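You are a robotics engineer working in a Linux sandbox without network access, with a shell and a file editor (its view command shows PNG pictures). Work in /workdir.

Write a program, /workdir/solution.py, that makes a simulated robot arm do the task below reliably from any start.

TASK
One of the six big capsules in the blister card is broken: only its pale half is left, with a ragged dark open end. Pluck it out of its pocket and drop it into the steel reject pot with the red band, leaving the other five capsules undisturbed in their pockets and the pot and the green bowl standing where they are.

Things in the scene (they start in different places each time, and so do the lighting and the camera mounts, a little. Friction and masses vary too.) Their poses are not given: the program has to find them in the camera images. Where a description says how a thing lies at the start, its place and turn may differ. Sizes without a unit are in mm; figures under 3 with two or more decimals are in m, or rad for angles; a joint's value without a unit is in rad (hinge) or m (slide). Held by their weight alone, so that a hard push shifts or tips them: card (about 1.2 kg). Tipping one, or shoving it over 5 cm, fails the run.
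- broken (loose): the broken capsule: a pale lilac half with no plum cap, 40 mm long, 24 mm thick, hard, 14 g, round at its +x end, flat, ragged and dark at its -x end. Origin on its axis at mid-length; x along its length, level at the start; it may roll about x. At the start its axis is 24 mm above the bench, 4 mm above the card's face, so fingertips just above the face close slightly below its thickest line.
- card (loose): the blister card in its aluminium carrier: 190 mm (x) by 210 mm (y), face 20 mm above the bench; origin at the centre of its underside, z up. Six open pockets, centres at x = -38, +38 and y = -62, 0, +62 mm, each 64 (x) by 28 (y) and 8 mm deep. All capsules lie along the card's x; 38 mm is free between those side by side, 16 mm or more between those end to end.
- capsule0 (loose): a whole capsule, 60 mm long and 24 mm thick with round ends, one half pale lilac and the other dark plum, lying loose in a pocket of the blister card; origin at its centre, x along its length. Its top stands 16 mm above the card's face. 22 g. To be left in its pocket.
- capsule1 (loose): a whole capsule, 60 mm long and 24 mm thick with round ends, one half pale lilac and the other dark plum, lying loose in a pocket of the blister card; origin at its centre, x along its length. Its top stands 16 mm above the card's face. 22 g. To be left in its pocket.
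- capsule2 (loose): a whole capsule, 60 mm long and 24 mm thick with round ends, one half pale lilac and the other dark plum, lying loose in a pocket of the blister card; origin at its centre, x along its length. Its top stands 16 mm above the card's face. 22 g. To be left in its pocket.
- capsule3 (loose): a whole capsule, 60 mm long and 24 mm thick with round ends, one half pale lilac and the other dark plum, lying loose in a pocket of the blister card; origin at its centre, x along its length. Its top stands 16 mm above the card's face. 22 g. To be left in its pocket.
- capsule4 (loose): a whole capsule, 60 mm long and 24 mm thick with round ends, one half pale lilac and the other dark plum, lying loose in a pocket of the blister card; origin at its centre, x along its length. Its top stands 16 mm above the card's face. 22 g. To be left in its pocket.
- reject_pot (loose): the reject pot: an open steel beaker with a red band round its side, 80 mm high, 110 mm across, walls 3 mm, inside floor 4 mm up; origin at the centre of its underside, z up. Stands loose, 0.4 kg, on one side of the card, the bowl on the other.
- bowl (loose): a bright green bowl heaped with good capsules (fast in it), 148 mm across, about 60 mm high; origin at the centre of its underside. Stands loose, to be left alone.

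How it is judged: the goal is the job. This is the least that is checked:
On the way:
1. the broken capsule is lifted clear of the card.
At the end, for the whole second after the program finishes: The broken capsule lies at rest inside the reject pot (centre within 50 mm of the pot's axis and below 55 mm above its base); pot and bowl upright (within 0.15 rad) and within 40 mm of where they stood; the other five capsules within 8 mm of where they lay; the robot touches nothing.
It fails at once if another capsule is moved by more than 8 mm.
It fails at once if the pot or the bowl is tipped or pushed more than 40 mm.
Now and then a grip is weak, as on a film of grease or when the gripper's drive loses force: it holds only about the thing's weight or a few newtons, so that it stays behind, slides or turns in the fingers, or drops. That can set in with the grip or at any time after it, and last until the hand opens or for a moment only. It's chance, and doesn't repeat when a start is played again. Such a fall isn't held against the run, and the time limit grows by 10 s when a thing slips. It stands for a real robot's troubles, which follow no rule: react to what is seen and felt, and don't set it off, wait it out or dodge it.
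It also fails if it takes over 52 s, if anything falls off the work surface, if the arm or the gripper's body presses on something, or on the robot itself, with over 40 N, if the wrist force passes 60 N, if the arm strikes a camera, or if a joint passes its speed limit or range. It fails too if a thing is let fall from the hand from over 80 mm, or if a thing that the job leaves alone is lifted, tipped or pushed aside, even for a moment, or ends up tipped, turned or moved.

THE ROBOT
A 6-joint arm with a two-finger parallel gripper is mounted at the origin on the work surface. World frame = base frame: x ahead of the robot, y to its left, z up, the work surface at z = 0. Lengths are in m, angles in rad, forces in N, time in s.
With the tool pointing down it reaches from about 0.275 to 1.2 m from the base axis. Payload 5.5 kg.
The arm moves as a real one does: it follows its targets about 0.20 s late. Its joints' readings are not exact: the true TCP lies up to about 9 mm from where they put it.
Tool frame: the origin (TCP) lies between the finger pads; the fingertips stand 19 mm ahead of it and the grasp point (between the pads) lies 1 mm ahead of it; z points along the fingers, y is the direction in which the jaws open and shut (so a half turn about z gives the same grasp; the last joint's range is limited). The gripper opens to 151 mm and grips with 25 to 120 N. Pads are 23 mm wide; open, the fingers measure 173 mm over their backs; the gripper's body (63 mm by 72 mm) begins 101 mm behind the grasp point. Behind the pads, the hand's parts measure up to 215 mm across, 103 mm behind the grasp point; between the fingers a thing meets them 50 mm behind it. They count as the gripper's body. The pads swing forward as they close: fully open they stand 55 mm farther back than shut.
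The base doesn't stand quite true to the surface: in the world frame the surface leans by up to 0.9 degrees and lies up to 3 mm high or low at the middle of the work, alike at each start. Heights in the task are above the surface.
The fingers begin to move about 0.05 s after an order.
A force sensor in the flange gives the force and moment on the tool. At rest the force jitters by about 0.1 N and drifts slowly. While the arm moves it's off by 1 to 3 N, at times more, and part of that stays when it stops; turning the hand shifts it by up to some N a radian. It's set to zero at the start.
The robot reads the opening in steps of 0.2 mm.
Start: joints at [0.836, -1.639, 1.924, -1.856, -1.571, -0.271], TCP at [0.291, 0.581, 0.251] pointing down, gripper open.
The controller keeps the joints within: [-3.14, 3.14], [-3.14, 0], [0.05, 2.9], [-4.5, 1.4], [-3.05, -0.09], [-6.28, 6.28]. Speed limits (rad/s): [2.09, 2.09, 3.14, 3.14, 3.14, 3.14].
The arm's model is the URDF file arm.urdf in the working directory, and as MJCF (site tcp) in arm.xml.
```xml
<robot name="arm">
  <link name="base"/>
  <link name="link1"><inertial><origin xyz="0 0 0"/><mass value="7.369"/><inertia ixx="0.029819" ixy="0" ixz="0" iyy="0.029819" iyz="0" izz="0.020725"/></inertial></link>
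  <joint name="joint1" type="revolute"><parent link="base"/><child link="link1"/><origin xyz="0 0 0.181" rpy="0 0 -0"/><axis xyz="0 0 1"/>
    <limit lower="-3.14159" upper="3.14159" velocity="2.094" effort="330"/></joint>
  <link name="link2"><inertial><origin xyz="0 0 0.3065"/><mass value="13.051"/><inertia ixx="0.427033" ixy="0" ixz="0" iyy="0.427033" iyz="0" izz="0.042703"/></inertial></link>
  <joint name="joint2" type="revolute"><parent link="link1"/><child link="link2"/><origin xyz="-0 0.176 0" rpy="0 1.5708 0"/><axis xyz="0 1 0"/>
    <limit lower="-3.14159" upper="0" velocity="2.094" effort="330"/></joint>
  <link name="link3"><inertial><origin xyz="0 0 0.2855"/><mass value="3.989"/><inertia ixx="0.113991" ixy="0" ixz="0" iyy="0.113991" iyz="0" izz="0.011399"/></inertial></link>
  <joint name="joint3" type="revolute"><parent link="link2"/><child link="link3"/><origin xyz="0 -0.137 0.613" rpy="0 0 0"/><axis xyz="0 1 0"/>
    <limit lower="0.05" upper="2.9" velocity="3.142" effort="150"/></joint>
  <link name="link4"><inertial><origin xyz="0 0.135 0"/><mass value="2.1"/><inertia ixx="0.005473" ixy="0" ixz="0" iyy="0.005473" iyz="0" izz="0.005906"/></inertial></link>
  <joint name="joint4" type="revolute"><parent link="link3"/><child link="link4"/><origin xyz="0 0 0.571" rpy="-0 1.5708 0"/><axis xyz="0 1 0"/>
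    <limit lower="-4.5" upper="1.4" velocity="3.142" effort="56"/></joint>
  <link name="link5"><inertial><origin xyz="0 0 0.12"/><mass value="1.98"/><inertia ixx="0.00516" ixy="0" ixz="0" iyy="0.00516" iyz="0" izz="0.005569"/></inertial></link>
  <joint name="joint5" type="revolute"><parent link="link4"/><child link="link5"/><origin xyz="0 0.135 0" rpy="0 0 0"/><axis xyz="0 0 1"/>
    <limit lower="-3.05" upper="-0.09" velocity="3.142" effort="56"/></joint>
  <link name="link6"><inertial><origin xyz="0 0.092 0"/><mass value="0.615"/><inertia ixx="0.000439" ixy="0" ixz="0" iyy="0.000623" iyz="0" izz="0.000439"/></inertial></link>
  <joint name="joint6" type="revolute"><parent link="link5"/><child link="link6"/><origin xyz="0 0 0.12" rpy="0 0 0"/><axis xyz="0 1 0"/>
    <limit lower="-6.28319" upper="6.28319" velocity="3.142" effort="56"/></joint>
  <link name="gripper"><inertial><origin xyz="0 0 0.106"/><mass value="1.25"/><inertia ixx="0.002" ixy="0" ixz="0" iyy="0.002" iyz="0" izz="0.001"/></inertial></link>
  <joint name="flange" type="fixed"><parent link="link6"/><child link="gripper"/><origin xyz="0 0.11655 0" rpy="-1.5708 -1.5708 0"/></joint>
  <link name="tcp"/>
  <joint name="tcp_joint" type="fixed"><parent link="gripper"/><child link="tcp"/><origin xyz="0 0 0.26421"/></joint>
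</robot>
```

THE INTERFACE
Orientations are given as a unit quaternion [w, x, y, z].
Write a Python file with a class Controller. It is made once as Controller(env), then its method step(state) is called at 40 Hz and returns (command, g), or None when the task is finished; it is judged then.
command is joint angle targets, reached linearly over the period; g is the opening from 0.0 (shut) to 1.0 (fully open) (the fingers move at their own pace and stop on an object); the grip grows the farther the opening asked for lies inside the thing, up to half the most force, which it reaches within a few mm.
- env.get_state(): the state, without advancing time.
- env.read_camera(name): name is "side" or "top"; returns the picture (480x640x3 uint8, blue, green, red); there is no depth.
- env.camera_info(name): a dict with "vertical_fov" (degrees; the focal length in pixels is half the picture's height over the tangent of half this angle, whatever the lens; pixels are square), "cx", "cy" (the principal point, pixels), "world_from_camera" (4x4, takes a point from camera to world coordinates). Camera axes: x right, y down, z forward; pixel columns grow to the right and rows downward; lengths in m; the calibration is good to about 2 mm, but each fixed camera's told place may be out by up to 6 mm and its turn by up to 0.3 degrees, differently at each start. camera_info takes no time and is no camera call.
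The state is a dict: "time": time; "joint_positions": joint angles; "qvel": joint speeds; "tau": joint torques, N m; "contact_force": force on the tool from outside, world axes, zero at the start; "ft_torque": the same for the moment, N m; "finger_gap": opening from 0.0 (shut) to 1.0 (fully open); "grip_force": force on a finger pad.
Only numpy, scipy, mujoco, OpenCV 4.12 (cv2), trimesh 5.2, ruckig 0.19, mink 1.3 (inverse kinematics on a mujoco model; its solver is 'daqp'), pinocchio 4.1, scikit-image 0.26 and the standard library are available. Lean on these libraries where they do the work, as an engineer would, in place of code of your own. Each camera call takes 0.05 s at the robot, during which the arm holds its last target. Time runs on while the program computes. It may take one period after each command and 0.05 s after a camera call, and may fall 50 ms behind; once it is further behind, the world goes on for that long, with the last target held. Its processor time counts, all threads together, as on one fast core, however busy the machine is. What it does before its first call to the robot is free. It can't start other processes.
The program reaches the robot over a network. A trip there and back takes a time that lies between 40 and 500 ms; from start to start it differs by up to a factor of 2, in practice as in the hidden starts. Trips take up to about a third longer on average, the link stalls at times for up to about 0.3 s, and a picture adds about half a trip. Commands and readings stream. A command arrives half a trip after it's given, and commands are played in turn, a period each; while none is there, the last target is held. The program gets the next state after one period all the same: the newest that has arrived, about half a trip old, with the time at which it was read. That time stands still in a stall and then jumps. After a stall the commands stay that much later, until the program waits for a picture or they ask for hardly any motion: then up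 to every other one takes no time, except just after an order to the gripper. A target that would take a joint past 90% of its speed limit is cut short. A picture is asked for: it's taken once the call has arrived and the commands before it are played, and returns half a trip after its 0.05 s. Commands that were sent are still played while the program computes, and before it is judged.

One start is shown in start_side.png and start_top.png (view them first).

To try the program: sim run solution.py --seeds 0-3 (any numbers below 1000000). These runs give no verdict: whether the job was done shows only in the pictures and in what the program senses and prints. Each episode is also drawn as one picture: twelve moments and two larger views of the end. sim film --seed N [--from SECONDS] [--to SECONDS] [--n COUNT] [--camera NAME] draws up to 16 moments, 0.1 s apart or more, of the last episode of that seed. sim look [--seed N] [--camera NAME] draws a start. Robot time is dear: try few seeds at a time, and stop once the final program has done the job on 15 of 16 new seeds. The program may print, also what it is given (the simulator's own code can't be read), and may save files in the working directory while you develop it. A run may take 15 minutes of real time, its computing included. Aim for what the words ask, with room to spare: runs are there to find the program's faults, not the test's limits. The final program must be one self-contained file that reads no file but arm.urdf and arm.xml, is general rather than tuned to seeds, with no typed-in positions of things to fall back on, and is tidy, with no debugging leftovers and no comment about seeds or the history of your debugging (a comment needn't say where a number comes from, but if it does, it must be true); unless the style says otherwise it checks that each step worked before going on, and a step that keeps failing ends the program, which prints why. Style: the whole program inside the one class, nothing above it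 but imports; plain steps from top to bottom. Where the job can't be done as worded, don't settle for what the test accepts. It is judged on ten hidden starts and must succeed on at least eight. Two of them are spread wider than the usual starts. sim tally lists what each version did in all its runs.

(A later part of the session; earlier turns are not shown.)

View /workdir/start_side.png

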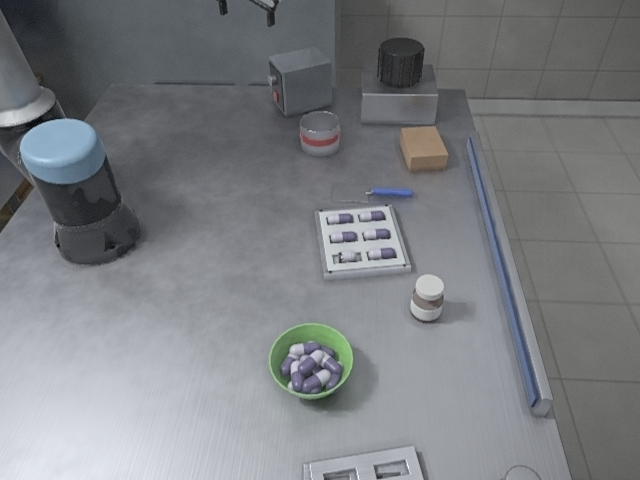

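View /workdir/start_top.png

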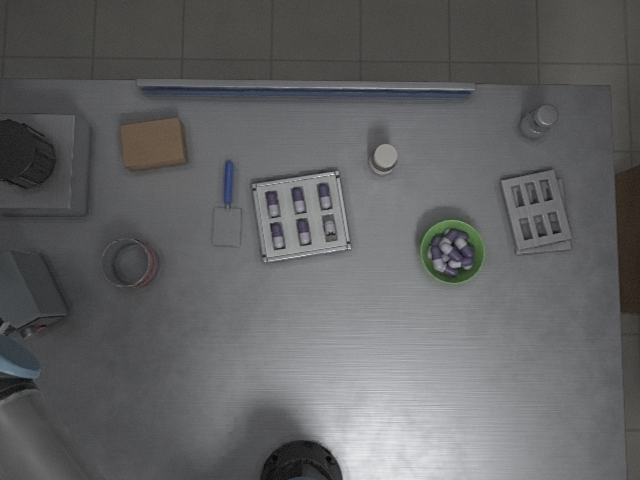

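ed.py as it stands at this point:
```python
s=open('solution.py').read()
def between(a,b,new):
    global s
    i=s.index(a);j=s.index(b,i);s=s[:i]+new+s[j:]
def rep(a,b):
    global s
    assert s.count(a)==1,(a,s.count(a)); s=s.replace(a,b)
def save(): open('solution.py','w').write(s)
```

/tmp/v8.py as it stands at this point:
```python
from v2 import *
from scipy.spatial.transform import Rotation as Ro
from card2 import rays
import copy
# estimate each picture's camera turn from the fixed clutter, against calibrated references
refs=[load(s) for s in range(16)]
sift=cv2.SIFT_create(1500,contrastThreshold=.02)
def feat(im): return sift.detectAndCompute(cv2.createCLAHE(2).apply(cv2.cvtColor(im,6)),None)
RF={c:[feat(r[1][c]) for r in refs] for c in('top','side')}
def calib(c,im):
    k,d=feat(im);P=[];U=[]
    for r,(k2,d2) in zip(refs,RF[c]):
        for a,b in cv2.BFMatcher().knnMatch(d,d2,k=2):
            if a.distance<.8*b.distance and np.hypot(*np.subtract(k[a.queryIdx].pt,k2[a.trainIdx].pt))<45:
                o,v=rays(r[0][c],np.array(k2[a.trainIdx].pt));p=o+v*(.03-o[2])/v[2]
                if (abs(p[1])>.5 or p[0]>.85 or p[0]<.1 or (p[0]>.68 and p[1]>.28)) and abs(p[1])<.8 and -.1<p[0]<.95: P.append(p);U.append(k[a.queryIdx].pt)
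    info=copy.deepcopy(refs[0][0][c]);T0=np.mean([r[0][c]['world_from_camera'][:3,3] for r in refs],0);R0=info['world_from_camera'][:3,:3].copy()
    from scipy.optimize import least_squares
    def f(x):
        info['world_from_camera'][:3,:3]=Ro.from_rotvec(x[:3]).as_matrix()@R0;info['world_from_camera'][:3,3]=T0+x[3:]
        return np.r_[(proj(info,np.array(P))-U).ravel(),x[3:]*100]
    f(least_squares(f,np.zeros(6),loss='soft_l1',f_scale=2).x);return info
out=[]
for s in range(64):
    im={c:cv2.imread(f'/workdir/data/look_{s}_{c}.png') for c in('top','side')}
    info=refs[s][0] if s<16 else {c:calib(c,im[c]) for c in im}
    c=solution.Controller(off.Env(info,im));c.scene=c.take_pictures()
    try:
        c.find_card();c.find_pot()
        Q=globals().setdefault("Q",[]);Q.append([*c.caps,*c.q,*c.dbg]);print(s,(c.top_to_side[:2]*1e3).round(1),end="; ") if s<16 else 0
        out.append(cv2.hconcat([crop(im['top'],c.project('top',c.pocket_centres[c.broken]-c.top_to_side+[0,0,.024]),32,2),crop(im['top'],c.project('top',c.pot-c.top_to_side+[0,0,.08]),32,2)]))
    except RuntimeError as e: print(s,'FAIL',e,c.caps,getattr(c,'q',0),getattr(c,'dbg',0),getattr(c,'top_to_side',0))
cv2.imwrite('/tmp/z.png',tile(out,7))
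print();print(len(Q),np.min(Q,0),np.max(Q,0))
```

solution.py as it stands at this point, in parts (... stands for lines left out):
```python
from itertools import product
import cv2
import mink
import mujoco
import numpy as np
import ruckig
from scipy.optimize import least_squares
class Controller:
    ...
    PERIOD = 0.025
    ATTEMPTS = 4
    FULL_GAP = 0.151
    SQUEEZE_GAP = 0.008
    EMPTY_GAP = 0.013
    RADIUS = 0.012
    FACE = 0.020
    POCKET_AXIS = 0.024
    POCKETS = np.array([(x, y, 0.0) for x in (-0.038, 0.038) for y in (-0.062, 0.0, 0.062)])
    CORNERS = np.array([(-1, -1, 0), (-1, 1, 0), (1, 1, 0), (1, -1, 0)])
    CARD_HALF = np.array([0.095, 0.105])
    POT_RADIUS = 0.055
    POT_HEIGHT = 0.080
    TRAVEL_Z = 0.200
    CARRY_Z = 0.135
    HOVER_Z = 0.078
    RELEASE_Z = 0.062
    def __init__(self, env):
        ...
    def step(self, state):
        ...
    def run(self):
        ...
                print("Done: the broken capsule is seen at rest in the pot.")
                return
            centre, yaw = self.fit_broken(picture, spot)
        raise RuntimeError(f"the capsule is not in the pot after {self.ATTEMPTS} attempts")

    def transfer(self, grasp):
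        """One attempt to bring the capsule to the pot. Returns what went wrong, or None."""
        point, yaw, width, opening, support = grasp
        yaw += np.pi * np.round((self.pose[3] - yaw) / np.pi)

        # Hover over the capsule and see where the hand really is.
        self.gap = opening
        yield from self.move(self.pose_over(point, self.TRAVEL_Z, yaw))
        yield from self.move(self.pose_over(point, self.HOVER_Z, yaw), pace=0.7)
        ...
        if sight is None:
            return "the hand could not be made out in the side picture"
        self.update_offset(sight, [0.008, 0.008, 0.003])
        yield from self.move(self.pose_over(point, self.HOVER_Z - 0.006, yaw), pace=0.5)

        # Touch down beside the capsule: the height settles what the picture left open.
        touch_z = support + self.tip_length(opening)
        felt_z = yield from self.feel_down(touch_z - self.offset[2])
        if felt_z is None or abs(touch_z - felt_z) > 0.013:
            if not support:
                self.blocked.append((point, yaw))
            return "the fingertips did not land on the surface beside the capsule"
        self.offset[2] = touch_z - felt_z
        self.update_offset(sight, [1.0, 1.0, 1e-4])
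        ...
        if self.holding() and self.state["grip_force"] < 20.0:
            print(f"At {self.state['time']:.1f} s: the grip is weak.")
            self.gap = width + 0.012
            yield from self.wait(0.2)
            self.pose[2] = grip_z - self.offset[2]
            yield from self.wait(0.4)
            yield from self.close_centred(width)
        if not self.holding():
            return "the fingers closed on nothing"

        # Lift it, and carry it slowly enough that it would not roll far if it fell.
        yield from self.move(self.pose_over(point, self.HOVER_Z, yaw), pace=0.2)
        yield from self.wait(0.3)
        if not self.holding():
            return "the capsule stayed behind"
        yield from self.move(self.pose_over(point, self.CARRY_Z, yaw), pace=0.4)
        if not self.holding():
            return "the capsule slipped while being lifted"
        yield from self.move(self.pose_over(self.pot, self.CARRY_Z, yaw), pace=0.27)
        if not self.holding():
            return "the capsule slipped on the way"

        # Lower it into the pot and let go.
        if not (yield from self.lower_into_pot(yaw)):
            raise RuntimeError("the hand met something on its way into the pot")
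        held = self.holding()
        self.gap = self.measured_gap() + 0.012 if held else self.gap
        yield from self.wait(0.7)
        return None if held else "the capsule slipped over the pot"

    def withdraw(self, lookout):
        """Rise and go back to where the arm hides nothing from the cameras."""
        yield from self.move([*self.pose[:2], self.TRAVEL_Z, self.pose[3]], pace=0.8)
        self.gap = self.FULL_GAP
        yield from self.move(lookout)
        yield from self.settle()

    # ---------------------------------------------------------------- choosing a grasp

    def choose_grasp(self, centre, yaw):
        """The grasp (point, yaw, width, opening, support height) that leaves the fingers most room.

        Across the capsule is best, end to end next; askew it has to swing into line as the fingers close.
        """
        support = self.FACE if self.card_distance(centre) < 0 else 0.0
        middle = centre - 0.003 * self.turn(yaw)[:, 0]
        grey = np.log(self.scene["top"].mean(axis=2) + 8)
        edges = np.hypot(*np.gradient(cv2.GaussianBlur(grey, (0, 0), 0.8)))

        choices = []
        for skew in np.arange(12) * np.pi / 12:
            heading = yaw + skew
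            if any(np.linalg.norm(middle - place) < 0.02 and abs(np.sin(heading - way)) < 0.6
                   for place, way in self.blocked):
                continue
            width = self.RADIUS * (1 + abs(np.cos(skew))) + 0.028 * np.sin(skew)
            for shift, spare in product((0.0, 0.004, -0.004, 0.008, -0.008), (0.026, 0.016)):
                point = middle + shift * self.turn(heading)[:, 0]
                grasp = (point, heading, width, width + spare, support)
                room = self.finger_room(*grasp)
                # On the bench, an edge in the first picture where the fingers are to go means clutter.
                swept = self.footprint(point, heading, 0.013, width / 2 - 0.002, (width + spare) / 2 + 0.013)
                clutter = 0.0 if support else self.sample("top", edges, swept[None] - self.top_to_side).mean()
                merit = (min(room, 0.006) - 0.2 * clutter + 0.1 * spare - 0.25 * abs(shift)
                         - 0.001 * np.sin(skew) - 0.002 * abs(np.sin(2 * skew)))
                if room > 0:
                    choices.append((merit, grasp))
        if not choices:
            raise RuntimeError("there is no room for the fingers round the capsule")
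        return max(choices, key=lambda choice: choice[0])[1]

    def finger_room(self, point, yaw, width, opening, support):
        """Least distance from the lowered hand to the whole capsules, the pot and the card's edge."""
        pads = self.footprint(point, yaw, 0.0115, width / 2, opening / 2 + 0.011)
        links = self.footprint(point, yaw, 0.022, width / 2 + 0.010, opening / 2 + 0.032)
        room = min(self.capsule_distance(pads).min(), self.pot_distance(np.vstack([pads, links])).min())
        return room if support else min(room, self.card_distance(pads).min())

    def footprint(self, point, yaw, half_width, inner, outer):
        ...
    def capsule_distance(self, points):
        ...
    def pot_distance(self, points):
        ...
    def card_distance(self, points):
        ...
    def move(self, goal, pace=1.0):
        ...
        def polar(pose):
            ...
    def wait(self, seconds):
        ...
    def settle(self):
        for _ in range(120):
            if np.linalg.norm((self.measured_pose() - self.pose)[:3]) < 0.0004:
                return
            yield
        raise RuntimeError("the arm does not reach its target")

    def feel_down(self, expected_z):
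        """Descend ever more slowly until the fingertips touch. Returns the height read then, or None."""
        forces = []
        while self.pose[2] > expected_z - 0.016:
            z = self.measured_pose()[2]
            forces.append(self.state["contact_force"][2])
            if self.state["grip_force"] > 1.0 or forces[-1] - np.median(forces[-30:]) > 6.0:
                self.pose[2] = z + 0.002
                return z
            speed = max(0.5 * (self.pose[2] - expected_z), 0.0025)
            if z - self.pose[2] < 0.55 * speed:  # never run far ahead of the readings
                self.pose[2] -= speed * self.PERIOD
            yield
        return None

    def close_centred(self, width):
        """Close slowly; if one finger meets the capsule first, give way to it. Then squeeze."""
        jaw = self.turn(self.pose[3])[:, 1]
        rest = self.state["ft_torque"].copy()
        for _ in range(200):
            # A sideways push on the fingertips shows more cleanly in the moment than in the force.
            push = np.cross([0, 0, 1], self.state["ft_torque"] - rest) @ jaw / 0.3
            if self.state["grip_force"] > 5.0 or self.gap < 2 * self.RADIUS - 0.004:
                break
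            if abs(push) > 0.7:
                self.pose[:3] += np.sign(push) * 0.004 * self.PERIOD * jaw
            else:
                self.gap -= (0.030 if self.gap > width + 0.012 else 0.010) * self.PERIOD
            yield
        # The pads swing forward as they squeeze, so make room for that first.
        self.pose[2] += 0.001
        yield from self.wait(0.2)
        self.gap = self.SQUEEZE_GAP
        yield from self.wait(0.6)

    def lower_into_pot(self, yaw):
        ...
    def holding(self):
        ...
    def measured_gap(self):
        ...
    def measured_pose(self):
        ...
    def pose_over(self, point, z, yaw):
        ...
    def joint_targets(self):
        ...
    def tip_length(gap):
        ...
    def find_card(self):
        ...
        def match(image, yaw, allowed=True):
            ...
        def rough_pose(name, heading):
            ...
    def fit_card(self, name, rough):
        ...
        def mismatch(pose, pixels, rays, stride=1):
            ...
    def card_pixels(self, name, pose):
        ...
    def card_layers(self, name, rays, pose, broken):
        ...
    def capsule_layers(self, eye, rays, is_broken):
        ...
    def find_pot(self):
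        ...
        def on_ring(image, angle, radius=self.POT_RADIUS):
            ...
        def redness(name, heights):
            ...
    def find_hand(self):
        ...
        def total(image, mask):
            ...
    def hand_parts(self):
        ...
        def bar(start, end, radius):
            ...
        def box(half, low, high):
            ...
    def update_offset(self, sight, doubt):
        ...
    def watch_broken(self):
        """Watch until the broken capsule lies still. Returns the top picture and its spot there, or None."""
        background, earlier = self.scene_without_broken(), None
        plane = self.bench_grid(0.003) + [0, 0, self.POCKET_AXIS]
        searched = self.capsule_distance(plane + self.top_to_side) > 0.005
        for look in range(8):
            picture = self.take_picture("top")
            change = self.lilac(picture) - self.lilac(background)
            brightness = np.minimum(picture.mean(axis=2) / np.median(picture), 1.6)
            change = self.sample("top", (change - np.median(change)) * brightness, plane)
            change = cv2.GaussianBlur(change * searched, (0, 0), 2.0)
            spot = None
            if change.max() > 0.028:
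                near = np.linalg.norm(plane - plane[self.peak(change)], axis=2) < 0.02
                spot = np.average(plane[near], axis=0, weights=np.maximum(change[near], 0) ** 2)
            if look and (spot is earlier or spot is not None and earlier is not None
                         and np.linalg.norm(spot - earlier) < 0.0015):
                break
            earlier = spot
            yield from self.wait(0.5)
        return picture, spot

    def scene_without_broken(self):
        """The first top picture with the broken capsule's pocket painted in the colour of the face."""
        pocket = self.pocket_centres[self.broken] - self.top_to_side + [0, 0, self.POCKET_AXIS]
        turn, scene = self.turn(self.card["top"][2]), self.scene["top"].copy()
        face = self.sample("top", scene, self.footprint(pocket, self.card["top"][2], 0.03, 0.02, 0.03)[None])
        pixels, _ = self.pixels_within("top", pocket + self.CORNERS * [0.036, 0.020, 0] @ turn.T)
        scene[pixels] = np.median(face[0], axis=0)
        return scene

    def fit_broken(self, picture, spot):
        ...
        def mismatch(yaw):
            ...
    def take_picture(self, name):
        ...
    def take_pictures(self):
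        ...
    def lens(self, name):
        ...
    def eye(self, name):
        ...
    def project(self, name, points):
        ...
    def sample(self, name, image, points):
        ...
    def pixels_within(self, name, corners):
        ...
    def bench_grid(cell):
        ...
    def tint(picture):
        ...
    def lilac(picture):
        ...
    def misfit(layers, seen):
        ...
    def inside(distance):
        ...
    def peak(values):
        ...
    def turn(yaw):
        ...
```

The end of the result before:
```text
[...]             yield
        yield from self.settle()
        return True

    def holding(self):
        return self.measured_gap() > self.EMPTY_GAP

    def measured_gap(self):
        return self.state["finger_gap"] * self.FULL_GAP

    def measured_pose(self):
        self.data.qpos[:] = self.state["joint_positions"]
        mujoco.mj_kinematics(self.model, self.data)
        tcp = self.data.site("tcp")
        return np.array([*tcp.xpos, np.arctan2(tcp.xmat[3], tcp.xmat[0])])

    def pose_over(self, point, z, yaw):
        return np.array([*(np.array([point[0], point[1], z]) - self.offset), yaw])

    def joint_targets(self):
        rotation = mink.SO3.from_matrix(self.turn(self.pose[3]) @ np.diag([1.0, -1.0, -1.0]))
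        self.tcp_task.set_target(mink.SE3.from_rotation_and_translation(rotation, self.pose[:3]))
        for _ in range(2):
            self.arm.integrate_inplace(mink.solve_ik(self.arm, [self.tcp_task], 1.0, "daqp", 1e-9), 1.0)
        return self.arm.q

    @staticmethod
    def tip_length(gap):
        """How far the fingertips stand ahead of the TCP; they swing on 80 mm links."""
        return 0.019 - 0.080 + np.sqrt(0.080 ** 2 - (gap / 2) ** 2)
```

```bash
cd /workdir; sim film --seed 18 --from 24.5 --to 30.3 --n 4 --camera top; sim film --seed 18 --from 28 --to 30.3 --n 4 --camera side; ls -t pics | head -5
```

```text
picture: /workdir/pics/part_0_18.png
picture: /workdir/pics/part_1_18.png
part_1_18.png
part_0_18.png
film_43_20.png
film_42_21.png
film_42_18.png
```

View /workdir/pics/part_0_18.png

View /workdir/pics/part_1_18.png

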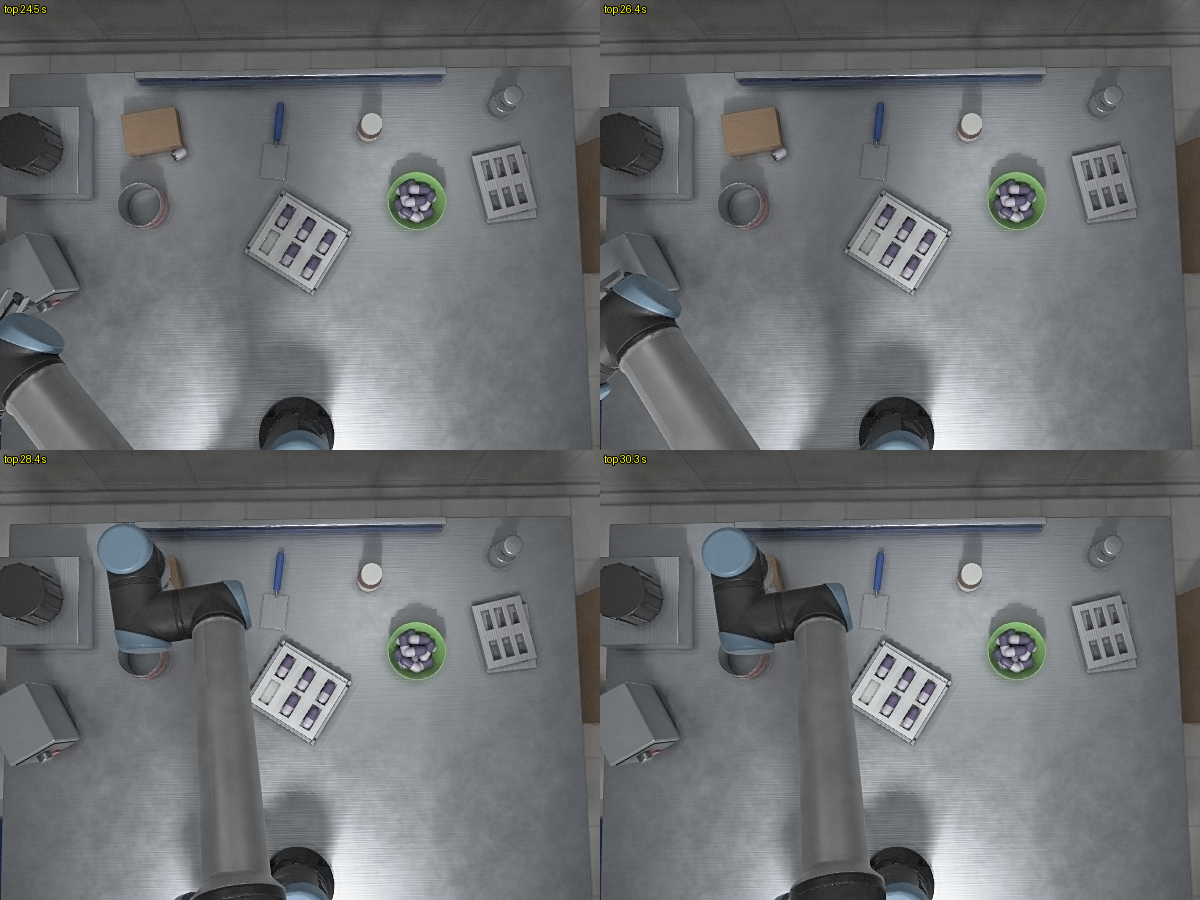

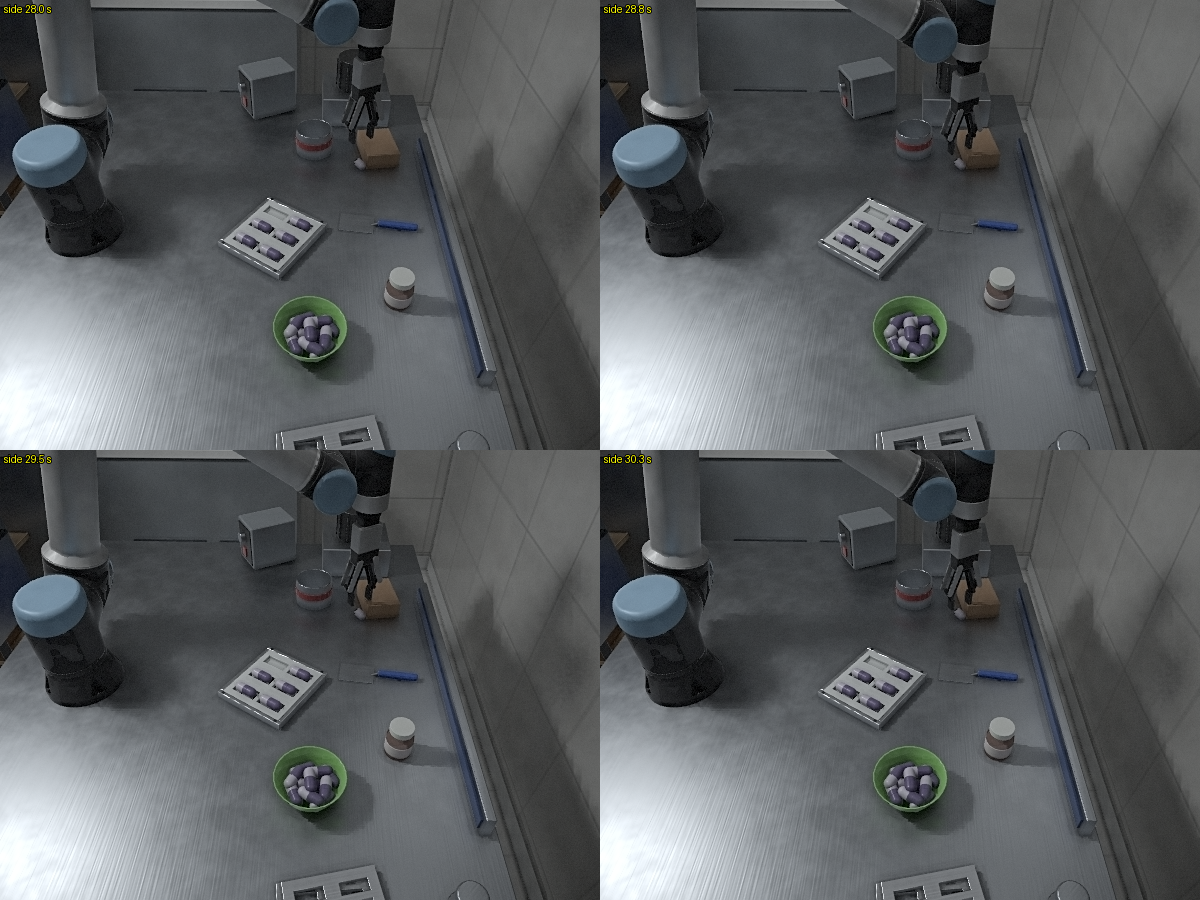

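```bash
cd /workdir; python - <<'E'
from ed import *
between("    def choose_grasp","    def finger_room",'''    def choose_grasp(self, centre, yaw):
        """The grasp that leaves the fingers most room: (point, yaw, width, opening, support height, descent speed).

        Across the capsule is best, end to end next; askew it has to swing into line as the fingers close.
        """
        support = self.FACE if self.card_distance(centre) < 0 else 0.0
        middle = centre - 0.003 * self.turn(yaw)[:, 0]

        # The bare bench is grey and even, so edges or colour in the first picture mean clutter.
        grey = cv2.GaussianBlur(np.log(self.scene["top"].mean(axis=2) + 8), (0, 0), 0.8)
        colour = np.abs(self.tint(self.scene["top"])).max(axis=2)
        not_bench = np.hypot(*np.gradient(grey)) + np.maximum(colour - 0.06, 0)

        choices = []
        for skew in np.arange(12) * np.pi / 12:
            heading = yaw + skew
            if any(np.linalg.norm(middle - place) < 0.02 and abs(np.sin(heading - way)) < 0.6
                   for place, way in self.blocked):
                continue
            width = self.RADIUS * (1 + abs(np.cos(skew))) + 0.028 * np.sin(skew)
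            for shift, spare in product((0.0, 0.004, -0.004, 0.008, -0.008), (0.026, 0.016)):
                point = middle + shift * self.turn(heading)[:, 0]
                grasp = (point, heading, width, width + spare, support)
                room = self.finger_room(*grasp)
                swept = self.footprint(point, heading, 0.013, width / 2 - 0.002, (width + spare) / 2 + 0.013)
                clutter = 0.0 if support else self.sample("top", not_bench, swept[None] - self.top_to_side).mean()
                merit = (min(room, 0.006) - 0.2 * clutter + 0.1 * spare - 0.25 * abs(shift)
                         - 0.001 * np.sin(skew) - 0.002 * abs(np.sin(2 * skew)))
                if room > 0:
                    choices.append((merit, (*grasp, 0.005 if clutter > 0.025 else 0.025)))
        if not choices:
            raise RuntimeError("there is no room for the fingers round the capsule")
        return max(choices, key=lambda choice: choice[0])[1]

''')
rep("opening, support = grasp","opening, support, descent_speed = grasp")
rep("self.feel_down(touch_z - self.offset[2])","self.feel_down(touch_z - self.offset[2], descent_speed)")
rep("def feel_down(self, expected_z):","def feel_down(self, expected_z, top_speed):")
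rep("max(0.5 * (self.pose[2] - expected_z), 0.0025)","np.clip(0.5 * (self.pose[2] - expected_z), 0.0025, top_speed)")
rep("self.pose[2] = z + 0.002\n","self.pose[2] = z + 0.004\n")
rep('''        held = self.holding()
        self.gap = self.measured_gap() + 0.012 if held else self.gap
        yield from self.wait(0.7)
        return None if held else "the capsule slipped over the pot"
''','''        if not self.holding():
            return "the capsule slipped over the pot"
        self.gap = self.measured_gap() + 0.012
        yield from self.wait(0.7)
        return None
''')
between("        for look in range(8):","    def scene_without",'''        for _ in range(8):
            picture = self.take_picture("top")
            change = self.lilac(picture) - self.lilac(background)
            brightness = np.minimum(picture.mean(axis=2) / np.median(picture), 1.6)
            change = self.sample("top", (change - np.median(change)) * brightness, plane)
            change = cv2.GaussianBlur(change * searched, (0, 0), 2.0)
            if change.max() < 0.028:
                return picture, None
            near = np.linalg.norm(plane - plane[self.peak(change)], axis=2) < 0.02
            spot = np.average(plane[near], axis=0, weights=np.maximum(change[near], 0) ** 2)
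            if earlier is not None and np.linalg.norm(spot - earlier) < 0.0015:
                return picture, spot
            earlier = spot
            yield from self.wait(0.5)
        raise RuntimeError("the broken capsule does not come to rest")

''')
save()
E
sed -i "s/\*g\[2:\]))/*g[2:5]),'v',g[5]*1e3)/" harness.txt
sed 's/^                    choices.append((merit, (\*grasp,.*/                    choices.append((merit, (*grasp, clutter)))/' solution.py > /tmp/solution.py
sed -n '1,/^out=\[\]/p' /tmp/v8.py > /tmp/v9.py; cat >> /tmp/v9.py <<'E'
def show(c,last,ce,yaw):
    g=c.choose_grasp(ce,yaw);uv=c.project('top',ce-c.top_to_side);A=crop(last,uv,30,4)
    def P(p): return tuple(((c.project('top',p-c.top_to_side)-uv+30)*4).astype(int).tolist())
    ax=c.turn(yaw)[:,0];cv2.arrowedLine(A,P(ce-.02*ax),P(ce+.02*ax),(0,255,0),1)
    for p in c.footprint(g[0],g[1],.0115,g[3]/2,g[3]/2+.011): cv2.circle(A,P(p),0,(0,255,255))
    cv2.putText(A,'%.3f'%g[5],(5,20),0,.6,(0,0,255),2);out.append(A)
im={c:cv2.imread(f'/workdir/data/look_18_{c}.png') for c in('top','side')}
c=solution.Controller(off.Env({c:calib(c,im[c]) for c in im},im));c.scene=c.take_pictures();c.find_card();c.find_pot();c.blocked=[]
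o,v=rays(c.cameras['top'],np.array([180.,154])*640/600);p=o+v*(.012-o[2])/v[2]
show(c,im['top'],p+c.top_to_side,-1.05)
for pat in('data/old/r_*','data/r_*'):
  for s,cams,log,pics,notes in runs(pat):
    c=solution.Controller(off.Env(cams,None));c.scene={p[0]:p[1] for p in pics[:2]};c.find_card();c.find_pot();c.blocked=[]
    last=[p for p in pics if p[0]=='top'][1][1];c.take_picture=lambda n:last;c.wait=lambda t:iter(())
    try: next(c.watch_broken())
    except StopIteration as e: pic,spot=e.value
    if c.pot_distance(spot+c.top_to_side)>0: show(c,last,*c.fit_broken(pic,spot))
cv2.imwrite('/tmp/z.png',tile(out,6))
E
rm -f /tmp/z.png; OMP_NUM_THREADS=1 OPENBLAS_NUM_THREADS=1 python /tmp/v9.py
```

View /tmp/z.png

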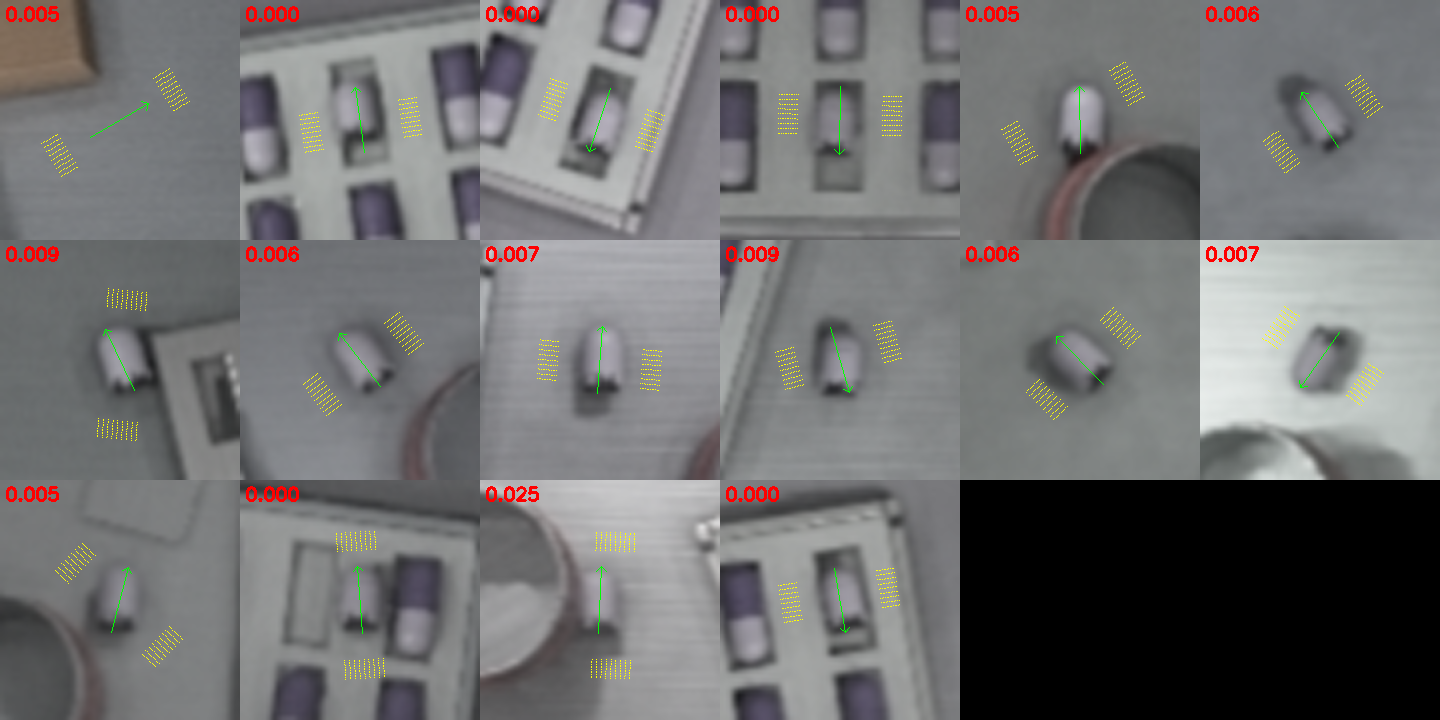

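```bash
cd /workdir; python - <<'E'
from ed import *
rep('''        rest = self.state["ft_torque"].copy()
''','''        rest, start = self.state["ft_torque"].copy(), self.pose.copy()
''')
rep("if abs(push) > 0.7:","if abs(push) > 0.7 and np.linalg.norm(self.pose - start) < 0.008:")
rep('''        """The grasp that leaves the fingers most room: (point, yaw, width, opening, support height, descent speed).

        Across''','''        """The grasp that leaves the fingers most room.

        Returns its point, yaw, width and opening, the height of the surface, and the speed of descent.
        Across''')
save()
E
(cat solution.py harness.txt drop2.txt; echo "MODE='carry'") > dev.py; sim run dev.py --seeds 18 | grep -v drawn; sed -n '/finding the card/,$p' solution.py; awk 'length>115' solution.py
```

```text
seed 18: ran (51.59 s, 0.68 s of it while the program computed)
  peaks (forces smoothed over 0.04 s; joint_speed as a share of its limit): {'wrist_N': 14.25, 'joint_speed': 0.66}
  printed:
    t=0.0 grasp [487.   69.2   0. ] skew 0.00 width 0.024 open 0.050 sup 0.020 v 25.0
    t=4.3 offset [-5.1 10.2  1.5] t2s [-1.1  3.1  0. ]
    t=10.2 offset [-5.5 14.2 -1.9] t2s [-1.1  3.1  0. ]
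    t=14.1 gave [0.5 0.8] gap 18.6 force 61.4
    LET GO 16.9417 [ 520.3   95.2  136.9 2563.7] 0.04136395618921879
    At 18.8 s: the capsule slipped on the way.
    t=22.3 grasp [719.6 292.1  12. ] skew 1.57 width 0.040 open 0.066 sup 0.000 v 25.0
    t=25.5 offset [-5.5 14.2 -1.9] t2s [-1.1  3.1  0. ]
    t=35.3 offset [-6.3  7.8  2.4] t2s [-1.1  3.1  0. ]
    t=39.1 gave [0. 0.] gap 36.5 force 61.2
    Done: the broken capsule is seen at rest in the pot.
1 run
    # ---------------------------------------------------------------- finding the card

    def find_card(self):
        """Find the pattern of five plum caps, then fit the card's model to each picture."""
        cell, margin = 0.003, 30
        plane = self.bench_grid(cell) + [0, 0, self.POCKET_AXIS]
        tints = {name: self.sample(name, self.tint(self.scene[name]), plane) for name in self.cameras}
        green = cv2.GaussianBlur(-tints["top"][..., ::2].max(axis=2), (0, 0), 2.0) > 0.15
        bowl = cv2.dilate(green.astype(np.uint8), cv2.getStructuringElement(cv2.MORPH_ELLIPSE, (21, 21)))
        plum = {}
        for name, tint in tints.items():
            blobs = cv2.GaussianBlur(np.minimum(tint[..., 0], 3 * tint[..., 2] + 0.03), (0, 0), 1.7)
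            plum[name] = np.sqrt(cv2.morphologyEx(blobs, cv2.MORPH_TOPHAT, np.ones((13, 13)))) * (bowl == 0)
        places = plane[margin:-margin, margin:-margin]

        def match(image, yaw, allowed=True):
            """The best place for the pattern at one yaw: its score, the place, and each cap's strength."""
            shifts = margin + np.round(self.POCKETS @ self.turn(yaw).T / cell).astype(int)
            caps = np.stack([image[i:i + places.shape[0], j:j + places.shape[1]] for i, j, _ in shifts])
            score = (caps.sum(axis=0) - caps.min(axis=0)) * allowed
            i, j = self.peak(score)
            return score[i, j], places[i, j], caps[:, i, j]

        # Glare can wash caps out in one view, so both views vote. They may differ by some cells.
        both = plum["top"] + 0.5 * cv2.dilate(plum["side"], np.ones((9, 9)))
        yaw = max(np.arange(-np.pi / 2, np.pi / 2, 0.05), key=lambda yaw: match(both, yaw)[0])
        near = np.linalg.norm(places - match(both, yaw)[1], axis=2) < 0.03
        found = {name: match(plum[name], yaw, near) for name in self.cameras}
        caps = found["top"][2] + found["side"][2]
        weakest, next_weakest = np.sort(caps)[:2]
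        if weakest > 0.85 * next_weakest:
            raise RuntimeError("no card with exactly one capless capsule is in sight")

        def rough_pose(name, heading):
            return np.array([*(found[name][1] - self.turn(heading) @ [0.014, 0, 0])[:2], heading])

        # The caps may point either way along the card; keep the way that explains the picture better.
        ways = []
        for heading, broken in ((yaw, caps.argmin()), (yaw + np.pi, 5 - caps.argmin())):
            pixels, rays = self.card_pixels("top", rough_pose("top", heading))
            layers = self.card_layers("top", rays, rough_pose("top", heading), broken)
            ways.append((np.std(self.misfit(layers, self.scene["top"][pixels])), heading, broken))
        _, yaw, self.broken = min(ways)

        self.card = {name: self.fit_card(name, rough_pose(name, yaw)) for name in self.cameras}
        self.top_to_side = np.array([*(self.card["side"] - self.card["top"])[:2], 0.0])
        x, y, yaw = self.card["side"]
        self.pocket_centres = np.array([x, y, 0.0]) + self.POCKETS @ self.turn(yaw).T

    def fit_card(self, name, rough):
        """Refine the card's pose (x, y, yaw) as one camera sees it: first on a grid, then by least squares."""
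        def mismatch(pose, pixels, rays, stride=1):
            layers = self.card_layers(name, rays[::stride], pose, self.broken)
            return self.misfit(layers, self.scene[name][pixels][::stride])

        view = self.card_pixels(name, rough)
        nearby = [rough + [x, y, 0] for x, y in product(np.linspace(-0.008, 0.008, 5), repeat=2)]
        start = min(nearby, key=lambda pose: np.std(mismatch(pose, *view, stride=3)))
        pixels, rays = self.card_pixels(name, start)
        fit = least_squares(mismatch, start, args=(pixels, rays), x_scale=[0.001, 0.001, 0.02],
                            xtol=1e-4, ftol=1e-4, max_nfev=15)
        if np.mean(fit.fun ** 2) > 0.6 * self.scene[name][pixels].var(axis=0).mean():
            raise RuntimeError(f"the card's model does not match the {name} picture")
        return fit.x

    def card_pixels(self, name, pose):
        """The pixels that show the pockets and the face between them, and their rays."""
        corners = self.CORNERS * [0.078, 0.088, 0]
        return self.pixels_within(name, corners @ self.turn(pose[2]).T + [*pose[:2], self.FACE])

    def card_layers(self, name, rays, pose, broken):
        """How much of each ray's colour comes from each kind of surface on the card."""
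        eye = (self.eye(name) - [*pose[:2], 0]) @ self.turn(pose[2])
        rays = rays @ self.turn(pose[2])
        on_face = eye + rays * (self.FACE - eye[2]) / rays[:, 2:]
        nearest = np.linalg.norm(on_face[:, None] - self.POCKETS, axis=2).argmin(axis=1)
        centres, is_broken = self.POCKETS[nearest] + [0, 0, self.POCKET_AXIS], nearest == broken
        pocket = self.inside((np.abs(on_face - centres)[:, :2] - [0.032, 0.014]).max(axis=1))
        pale, plum, ragged, upward = self.capsule_layers(eye - centres, rays, is_broken)
        bare = 1 - pale - plum - ragged
        return np.column_stack([bare * (1 - pocket), bare * pocket * is_broken, bare * pocket * ~is_broken,
                                pale, plum, ragged, pale * upward, plum * upward])

    def capsule_layers(self, eye, rays, is_broken):
        """For rays in a capsule's frame: the pale, plum and ragged shares, and the surface's upward slope."""
        sideways = eye - rays * np.sum(eye * rays, axis=1, keepdims=True)
        axis = [1.0, 0, 0] - rays * rays[:, :1]
        along = np.sum(sideways * axis, axis=1) / np.sum(axis * axis, axis=1)
        along = np.clip(along, np.where(is_broken, -0.04, -0.018), np.where(is_broken, 0.008, 0.018))
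        miss = sideways - axis * along[:, None]
        distance = np.linalg.norm(miss, axis=1)
        depth = rays * np.sqrt(np.maximum(self.RADIUS ** 2 - distance ** 2, 0))[:, None]
        entry, leaving = along + (miss - depth)[:, 0], along + (miss + depth)[:, 0]
        cover = self.inside(distance - self.RADIUS)
        cover = cover * np.where(is_broken, self.inside(-0.020 - np.maximum(entry, leaving)), 1)
        plum = cover * self.inside(-entry) * ~is_broken
        ragged = cover * self.inside(entry + 0.015) * is_broken
        return cover - plum - ragged, plum, ragged, (miss - depth)[:, 2] / np.maximum(distance, self.RADIUS)

    # ---------------------------------------------------------------- finding the pot

    def find_pot(self):
        """The pot is where the top picture has a rim with a red band below it in either picture."""
        cell = 0.003
        plane = self.bench_grid(cell)
        all_round = np.arange(32) * np.pi / 16

        def on_ring(image, angle, radius=self.POT_RADIUS):
            shift = np.array([[1, 0, -radius * np.sin(angle) / cell], [0, 1, -radius * np.cos(angle) / cell]])
            return cv2.warpAffine(image, shift, image.shape[::-1])

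        def redness(name, heights):
            blue, _, red = np.moveaxis(self.tint(self.scene[name]), 2, 0)
            image = np.sqrt(np.maximum(red - 1.5 * np.abs(blue), 0) + 0.01)
            return [self.sample(name, image, plane + [0, 0, z]) for z in heights]

        below, low, high, above = redness("side", (0.014, 0.036, 0.048, 0.070))
        stripe = (low + high - below - above) / 2
        to_camera = self.eye("side") - plane.mean(axis=(0, 1))
        facing = np.arctan2(to_camera[1], to_camera[0]) + np.linspace(-1.1, 1.1, 9)
        arc = np.array([on_ring(stripe, angle) for angle in facing])
        side_band = arc.mean(axis=0) - 0.5 * arc.std(axis=0)

        sliver = cv2.morphologyEx(redness("top", [0.042])[0], cv2.MORPH_TOPHAT, np.ones((7, 7)))
        top_band = sum(on_ring(sliver, angle) for angle in all_round) / 32

        grey = np.log(self.scene["top"].mean(axis=2) + 8)
        dx, dy = np.gradient(self.sample("top", grey, plane + [0, 0, self.POT_HEIGHT]))
        rim = 0
        for angle in all_round:
            cos, sin = float(np.cos(angle)), float(np.sin(angle))
            edge = np.abs(dx * cos + dy * sin) - np.abs(dy * cos - dx * sin)
            rim += np.tanh(np.maximum(on_ring(edge, angle, 0.052), on_ring(edge, angle)) / 0.04) / 32

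        band = cv2.dilate(side_band + 2 * top_band, np.ones((13, 13)))
        best = self.peak(rim + 3 * band)
        if rim[best] < 0.6 or band[best] < 0.08:
            raise RuntimeError("the reject pot is not in sight")
        self.pot = plane[best] + self.top_to_side
        from_side = self.peak(np.where(np.linalg.norm(plane - self.pot, axis=2) < 0.02, side_band, -1))
        if side_band[from_side] > 0.1:
            self.pot += 0.3 * (plane[from_side] - self.pot)

    # ---------------------------------------------------------------- finding the hand

    def find_hand(self):
        """Slide a drawing of the hand over the side picture.

        Returns the hand's offset across the line of sight and that line's direction, or None.
        """
        picture = self.take_picture("side")
        pose, eye = self.measured_pose(), self.eye("side")
        tcp = pose[:3] + self.offset
        distance = np.linalg.norm(tcp - eye)
        ray = (tcp - eye) / distance
        right = np.cross(ray, [0, 0, 1])
        right /= np.linalg.norm(right)
        axes = np.array([right, np.cross(ray, right)])
        cell, slide, half, above, below = 0.0007, 36, 100, 200, 70

        drawing = np.zeros((above + below, 2 * half), np.uint8)
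        parts = [(tcp - eye + corners @ self.turn(pose[3]).T, shade) for corners, shade in self.hand_parts()]
        for corners, shade in sorted(parts, key=lambda part: -np.linalg.norm(part[0].mean(axis=0))):
            outline = corners @ axes.T * distance / (corners @ ray)[:, None] / cell + [half, above]
            cv2.fillConvexPoly(drawing, cv2.convexHull(np.round(outline * 16).astype(np.int32)), shade, shift=4)

        steps = np.meshgrid(np.arange(-half - slide, half + slide), np.arange(-above - slide, below + slide))
        plane = tcp + cell * np.stack(steps, axis=2) @ axes
        now, before = (np.sqrt(self.sample("side", image.mean(axis=2), plane) + 1)
                       for image in (picture, self.scene["side"]))
        before *= np.median(now / before)

        def total(image, mask):
            return cv2.matchTemplate(image, mask.astype(np.float32), cv2.TM_CCORR)

        # Round the hand the picture should be unchanged, and within each part of one shade.
        cost = total((now - before) ** 2, drawing == 0) + total(now ** 2, drawing > 0)
        for shade in np.unique(drawing)[1:]:
            cost -= total(now, drawing == shade) ** 2 / np.sum(drawing == shade)
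        row, column = self.peak(-cost)
        shift = np.array([column, row]) - slide
        if np.abs(shift).max() == slide or cost[row, column] > 0.75 * np.median(cost):
            return None
        return self.offset + cell * shift @ axes, ray

    def hand_parts(self):
        """The hand as convex parts about the TCP, z up, each with a shade number. Listed in mm."""
        inner, tip = 500 * self.measured_gap(), -1000 * self.tip_length(self.measured_gap())

        def bar(start, end, radius):
            return [(y + radius * np.cos(a), z + radius * np.sin(a))
                    for y, z in (start, end) for a in np.arange(8) * np.pi / 4]

        def box(half, low, high):
            return [(y, z) for y in (-half, half) for z in (low, high)]

        prisms = [((-6, 6), box(17, 96, 111), 5), ((-17, 17), box(33, 111, 152), 7),
                  ((-18, 18), box(34, 152, 220), 9)]
        for jaw in (-1, 1):
            pad = [(jaw * (inner + y), tip + z) for y in (0, 11) for z in (0, 38)]
            knuckle = [(jaw * (inner + y), tip + z) for y, z in ((11, 33), (26, 57), (17, 62), (3, 42))]
            strut = bar((jaw * (inner + 13), tip + 42), (jaw * 13, 103), 4)
            plate = bar((jaw * (inner + 24), tip + 65), (jaw * 24, 126), 8)
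            prisms += [((-11.5, 11.5), pad, 2 + jaw), ((-7, 7), knuckle, 3 + jaw),
                       ((-14, -10), strut, 5), ((10, 14), strut, 5),
                       ((-22, -18.5), plate, 6), ((18.5, 22), plate, 8)]
        return [(np.array([(x, y, z) for x in ends for y, z in profile]) / 1000, shade)
                for ends, profile, shade in prisms]

    def update_offset(self, sight, doubt):
        """Take the point on the line of sight nearest the present offset, given the doubt on each axis."""
        seen, ray = sight
        weighted = ray / np.square(doubt)
        self.offset = seen + ray * ((self.offset - seen) @ weighted) / (ray @ weighted)

    # ---------------------------------------------------------------- finding the broken capsule again

    def watch_broken(self):
        """Watch until the broken capsule lies still. Returns the top picture and its spot there, or None."""
        background, earlier = self.scene_without_broken(), None
        plane = self.bench_grid(0.003) + [0, 0, self.POCKET_AXIS]
        searched = self.capsule_distance(plane + self.top_to_side) > 0.005
        for _ in range(8):
            picture = self.take_picture("top")
            change = self.lilac(picture) - self.lilac(background)
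            brightness = np.minimum(picture.mean(axis=2) / np.median(picture), 1.6)
            change = self.sample("top", (change - np.median(change)) * brightness, plane)
            change = cv2.GaussianBlur(change * searched, (0, 0), 2.0)
            if change.max() < 0.028:
                return picture, None
            near = np.linalg.norm(plane - plane[self.peak(change)], axis=2) < 0.02
            spot = np.average(plane[near], axis=0, weights=np.maximum(change[near], 0) ** 2)
            if earlier is not None and np.linalg.norm(spot - earlier) < 0.0015:
                return picture, spot
            earlier = spot
            yield from self.wait(0.5)
        raise RuntimeError("the broken capsule does not come to rest")

    def scene_without_broken(self):
        """The first top picture with the broken capsule's pocket painted in the colour of the face."""
        pocket = self.pocket_centres[self.broken] - self.top_to_side + [0, 0, self.POCKET_AXIS]
        turn, scene = self.turn(self.card["top"][2]), self.scene["top"].copy()
        face = self.sample("top", scene, self.footprint(pocket, self.card["top"][2], 0.03, 0.02, 0.03)[None])
        pixels, _ = self.pixels_within("top", pocket + self.CORNERS * [0.036, 0.020, 0] @ turn.T)
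        scene[pixels] = np.median(face[0], axis=0)
        return scene

    def fit_broken(self, picture, spot):
        """Turn the broken capsule's model about its spot in the top picture. Returns its place and yaw."""
        height = self.RADIUS + (self.FACE if self.card_distance(spot + self.top_to_side) < 0 else 0.0)
        sight = spot - self.eye("top")
        spot = spot + sight * (height + 0.005 - spot[2]) / sight[2]  # the spot is on its lit upper half
        spot[2] = height
        pixels, rays = self.pixels_within("top", spot + self.CORNERS * 0.030)
        brightness_and_lilac = np.array([[1, 1, 1], [3, -6, 3]]).T
        seen = picture[pixels] @ brightness_and_lilac
        before = self.scene_without_broken()[pixels] @ brightness_and_lilac

        def mismatch(yaw):
            eye = (self.eye("top") - spot) @ self.turn(yaw) + [0.002, 0, 0]
            pale, _, ragged, _ = self.capsule_layers(eye, rays @ self.turn(yaw), np.full(len(rays), True))
            bare = 1 - pale - ragged
            layers = [np.column_stack([bare * channel, bare, pale + 0.2 * ragged]) for channel in before.T]
            return sum(np.sum(self.misfit(*pair) ** 2) for pair in zip(layers, seen.T))

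        yaw = min(np.arange(72) * np.pi / 36, key=mismatch)
        centre = spot + self.top_to_side - 0.002 * self.turn(yaw)[:, 0]

        # Back in its pocket, it lies along the pocket's middle.
        pocket, card_yaw = self.pocket_centres[self.broken], self.card["side"][2]
        along, beside, _ = (centre - pocket) @ self.turn(card_yaw)
        if abs(along) < 0.018 and abs(beside) < 0.006 and abs(np.sin(yaw - card_yaw)) < 0.5:
            return pocket + along * self.turn(card_yaw)[:, 0], card_yaw + np.pi * (np.cos(yaw - card_yaw) < 0)
        return centre, yaw

    # ---------------------------------------------------------------- pictures and geometry

    def take_picture(self, name):
        return cv2.GaussianBlur(self.env.read_camera(name).astype(np.float32), (0, 0), 0.6)

    def take_pictures(self):
        return {name: self.take_picture(name) for name in self.cameras}

    def lens(self, name):
        info = self.cameras[name]
        focal = 240 / np.tan(np.radians(info["vertical_fov"]) / 2)
        return np.asarray(info["world_from_camera"])[:3, :3], focal, np.array([info["cx"], info["cy"]])

    def eye(self, name):
        return np.asarray(self.cameras[name]["world_from_camera"])[:3, 3]

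    def project(self, name, points):
        rotation, focal, centre = self.lens(name)
        local = (points - self.eye(name)) @ rotation
        return (focal * local[..., :2] / local[..., 2:] + centre).astype(np.float32)

    def sample(self, name, image, points):
        """The image's values where a grid of world points falls."""
        return cv2.remap(image, self.project(name, points), None, cv2.INTER_LINEAR,
                         borderMode=cv2.BORDER_REPLICATE)

    def pixels_within(self, name, corners):
        """The pixels inside the outline of some world points, and their unit rays."""
        mask = np.zeros((480, 640), np.uint8)
        cv2.fillConvexPoly(mask, cv2.convexHull(np.round(self.project(name, corners)).astype(np.int32)), 1)
        rows, columns = np.nonzero(mask)
        rotation, focal, centre = self.lens(name)
        rays = np.column_stack([columns - centre[0], rows - centre[1], np.full(len(rows), focal)]) @ rotation.T
        return (rows, columns), rays / np.linalg.norm(rays, axis=1, keepdims=True)

    @staticmethod
    def bench_grid(cell):
        """Points over the part of the bench that is searched."""
        x, y = np.meshgrid(np.arange(0.15, 1.0, cell), np.arange(-0.65, 0.65, cell), indexing="ij")
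        return np.stack([x, y, np.zeros_like(x)], axis=2)

    @staticmethod
    def tint(picture):
        """Log of each colour over green, with the light's own tint taken out."""
        ratios = np.log((picture + 8) / (picture[..., 1:2] + 8))
        return ratios - np.median(ratios[::4, ::4], axis=(0, 1))

    @staticmethod
    def lilac(picture):
        """How far blue and red stand above green; shadows hardly change it."""
        return np.log(picture + 8) @ np.float32([1, -2, 1])

    @staticmethod
    def misfit(layers, seen):
        """What is left of the pixels once each layer has its best colour."""
        return (layers @ np.linalg.lstsq(layers, seen, rcond=None)[0] - seen).ravel()

    @staticmethod
    def inside(distance):
        """One inside an outline and zero outside it, blurred as the pictures are."""
        return 0.5 - 0.5 * np.tanh(distance / 0.0015)

    @staticmethod
    def peak(values):
        return np.unravel_index(np.argmax(values), values.shape)

    @staticmethod
    def turn(yaw):
        return np.array([[np.cos(yaw), -np.sin(yaw), 0], [np.sin(yaw), np.cos(yaw), 0], [0, 0, 1]])
```

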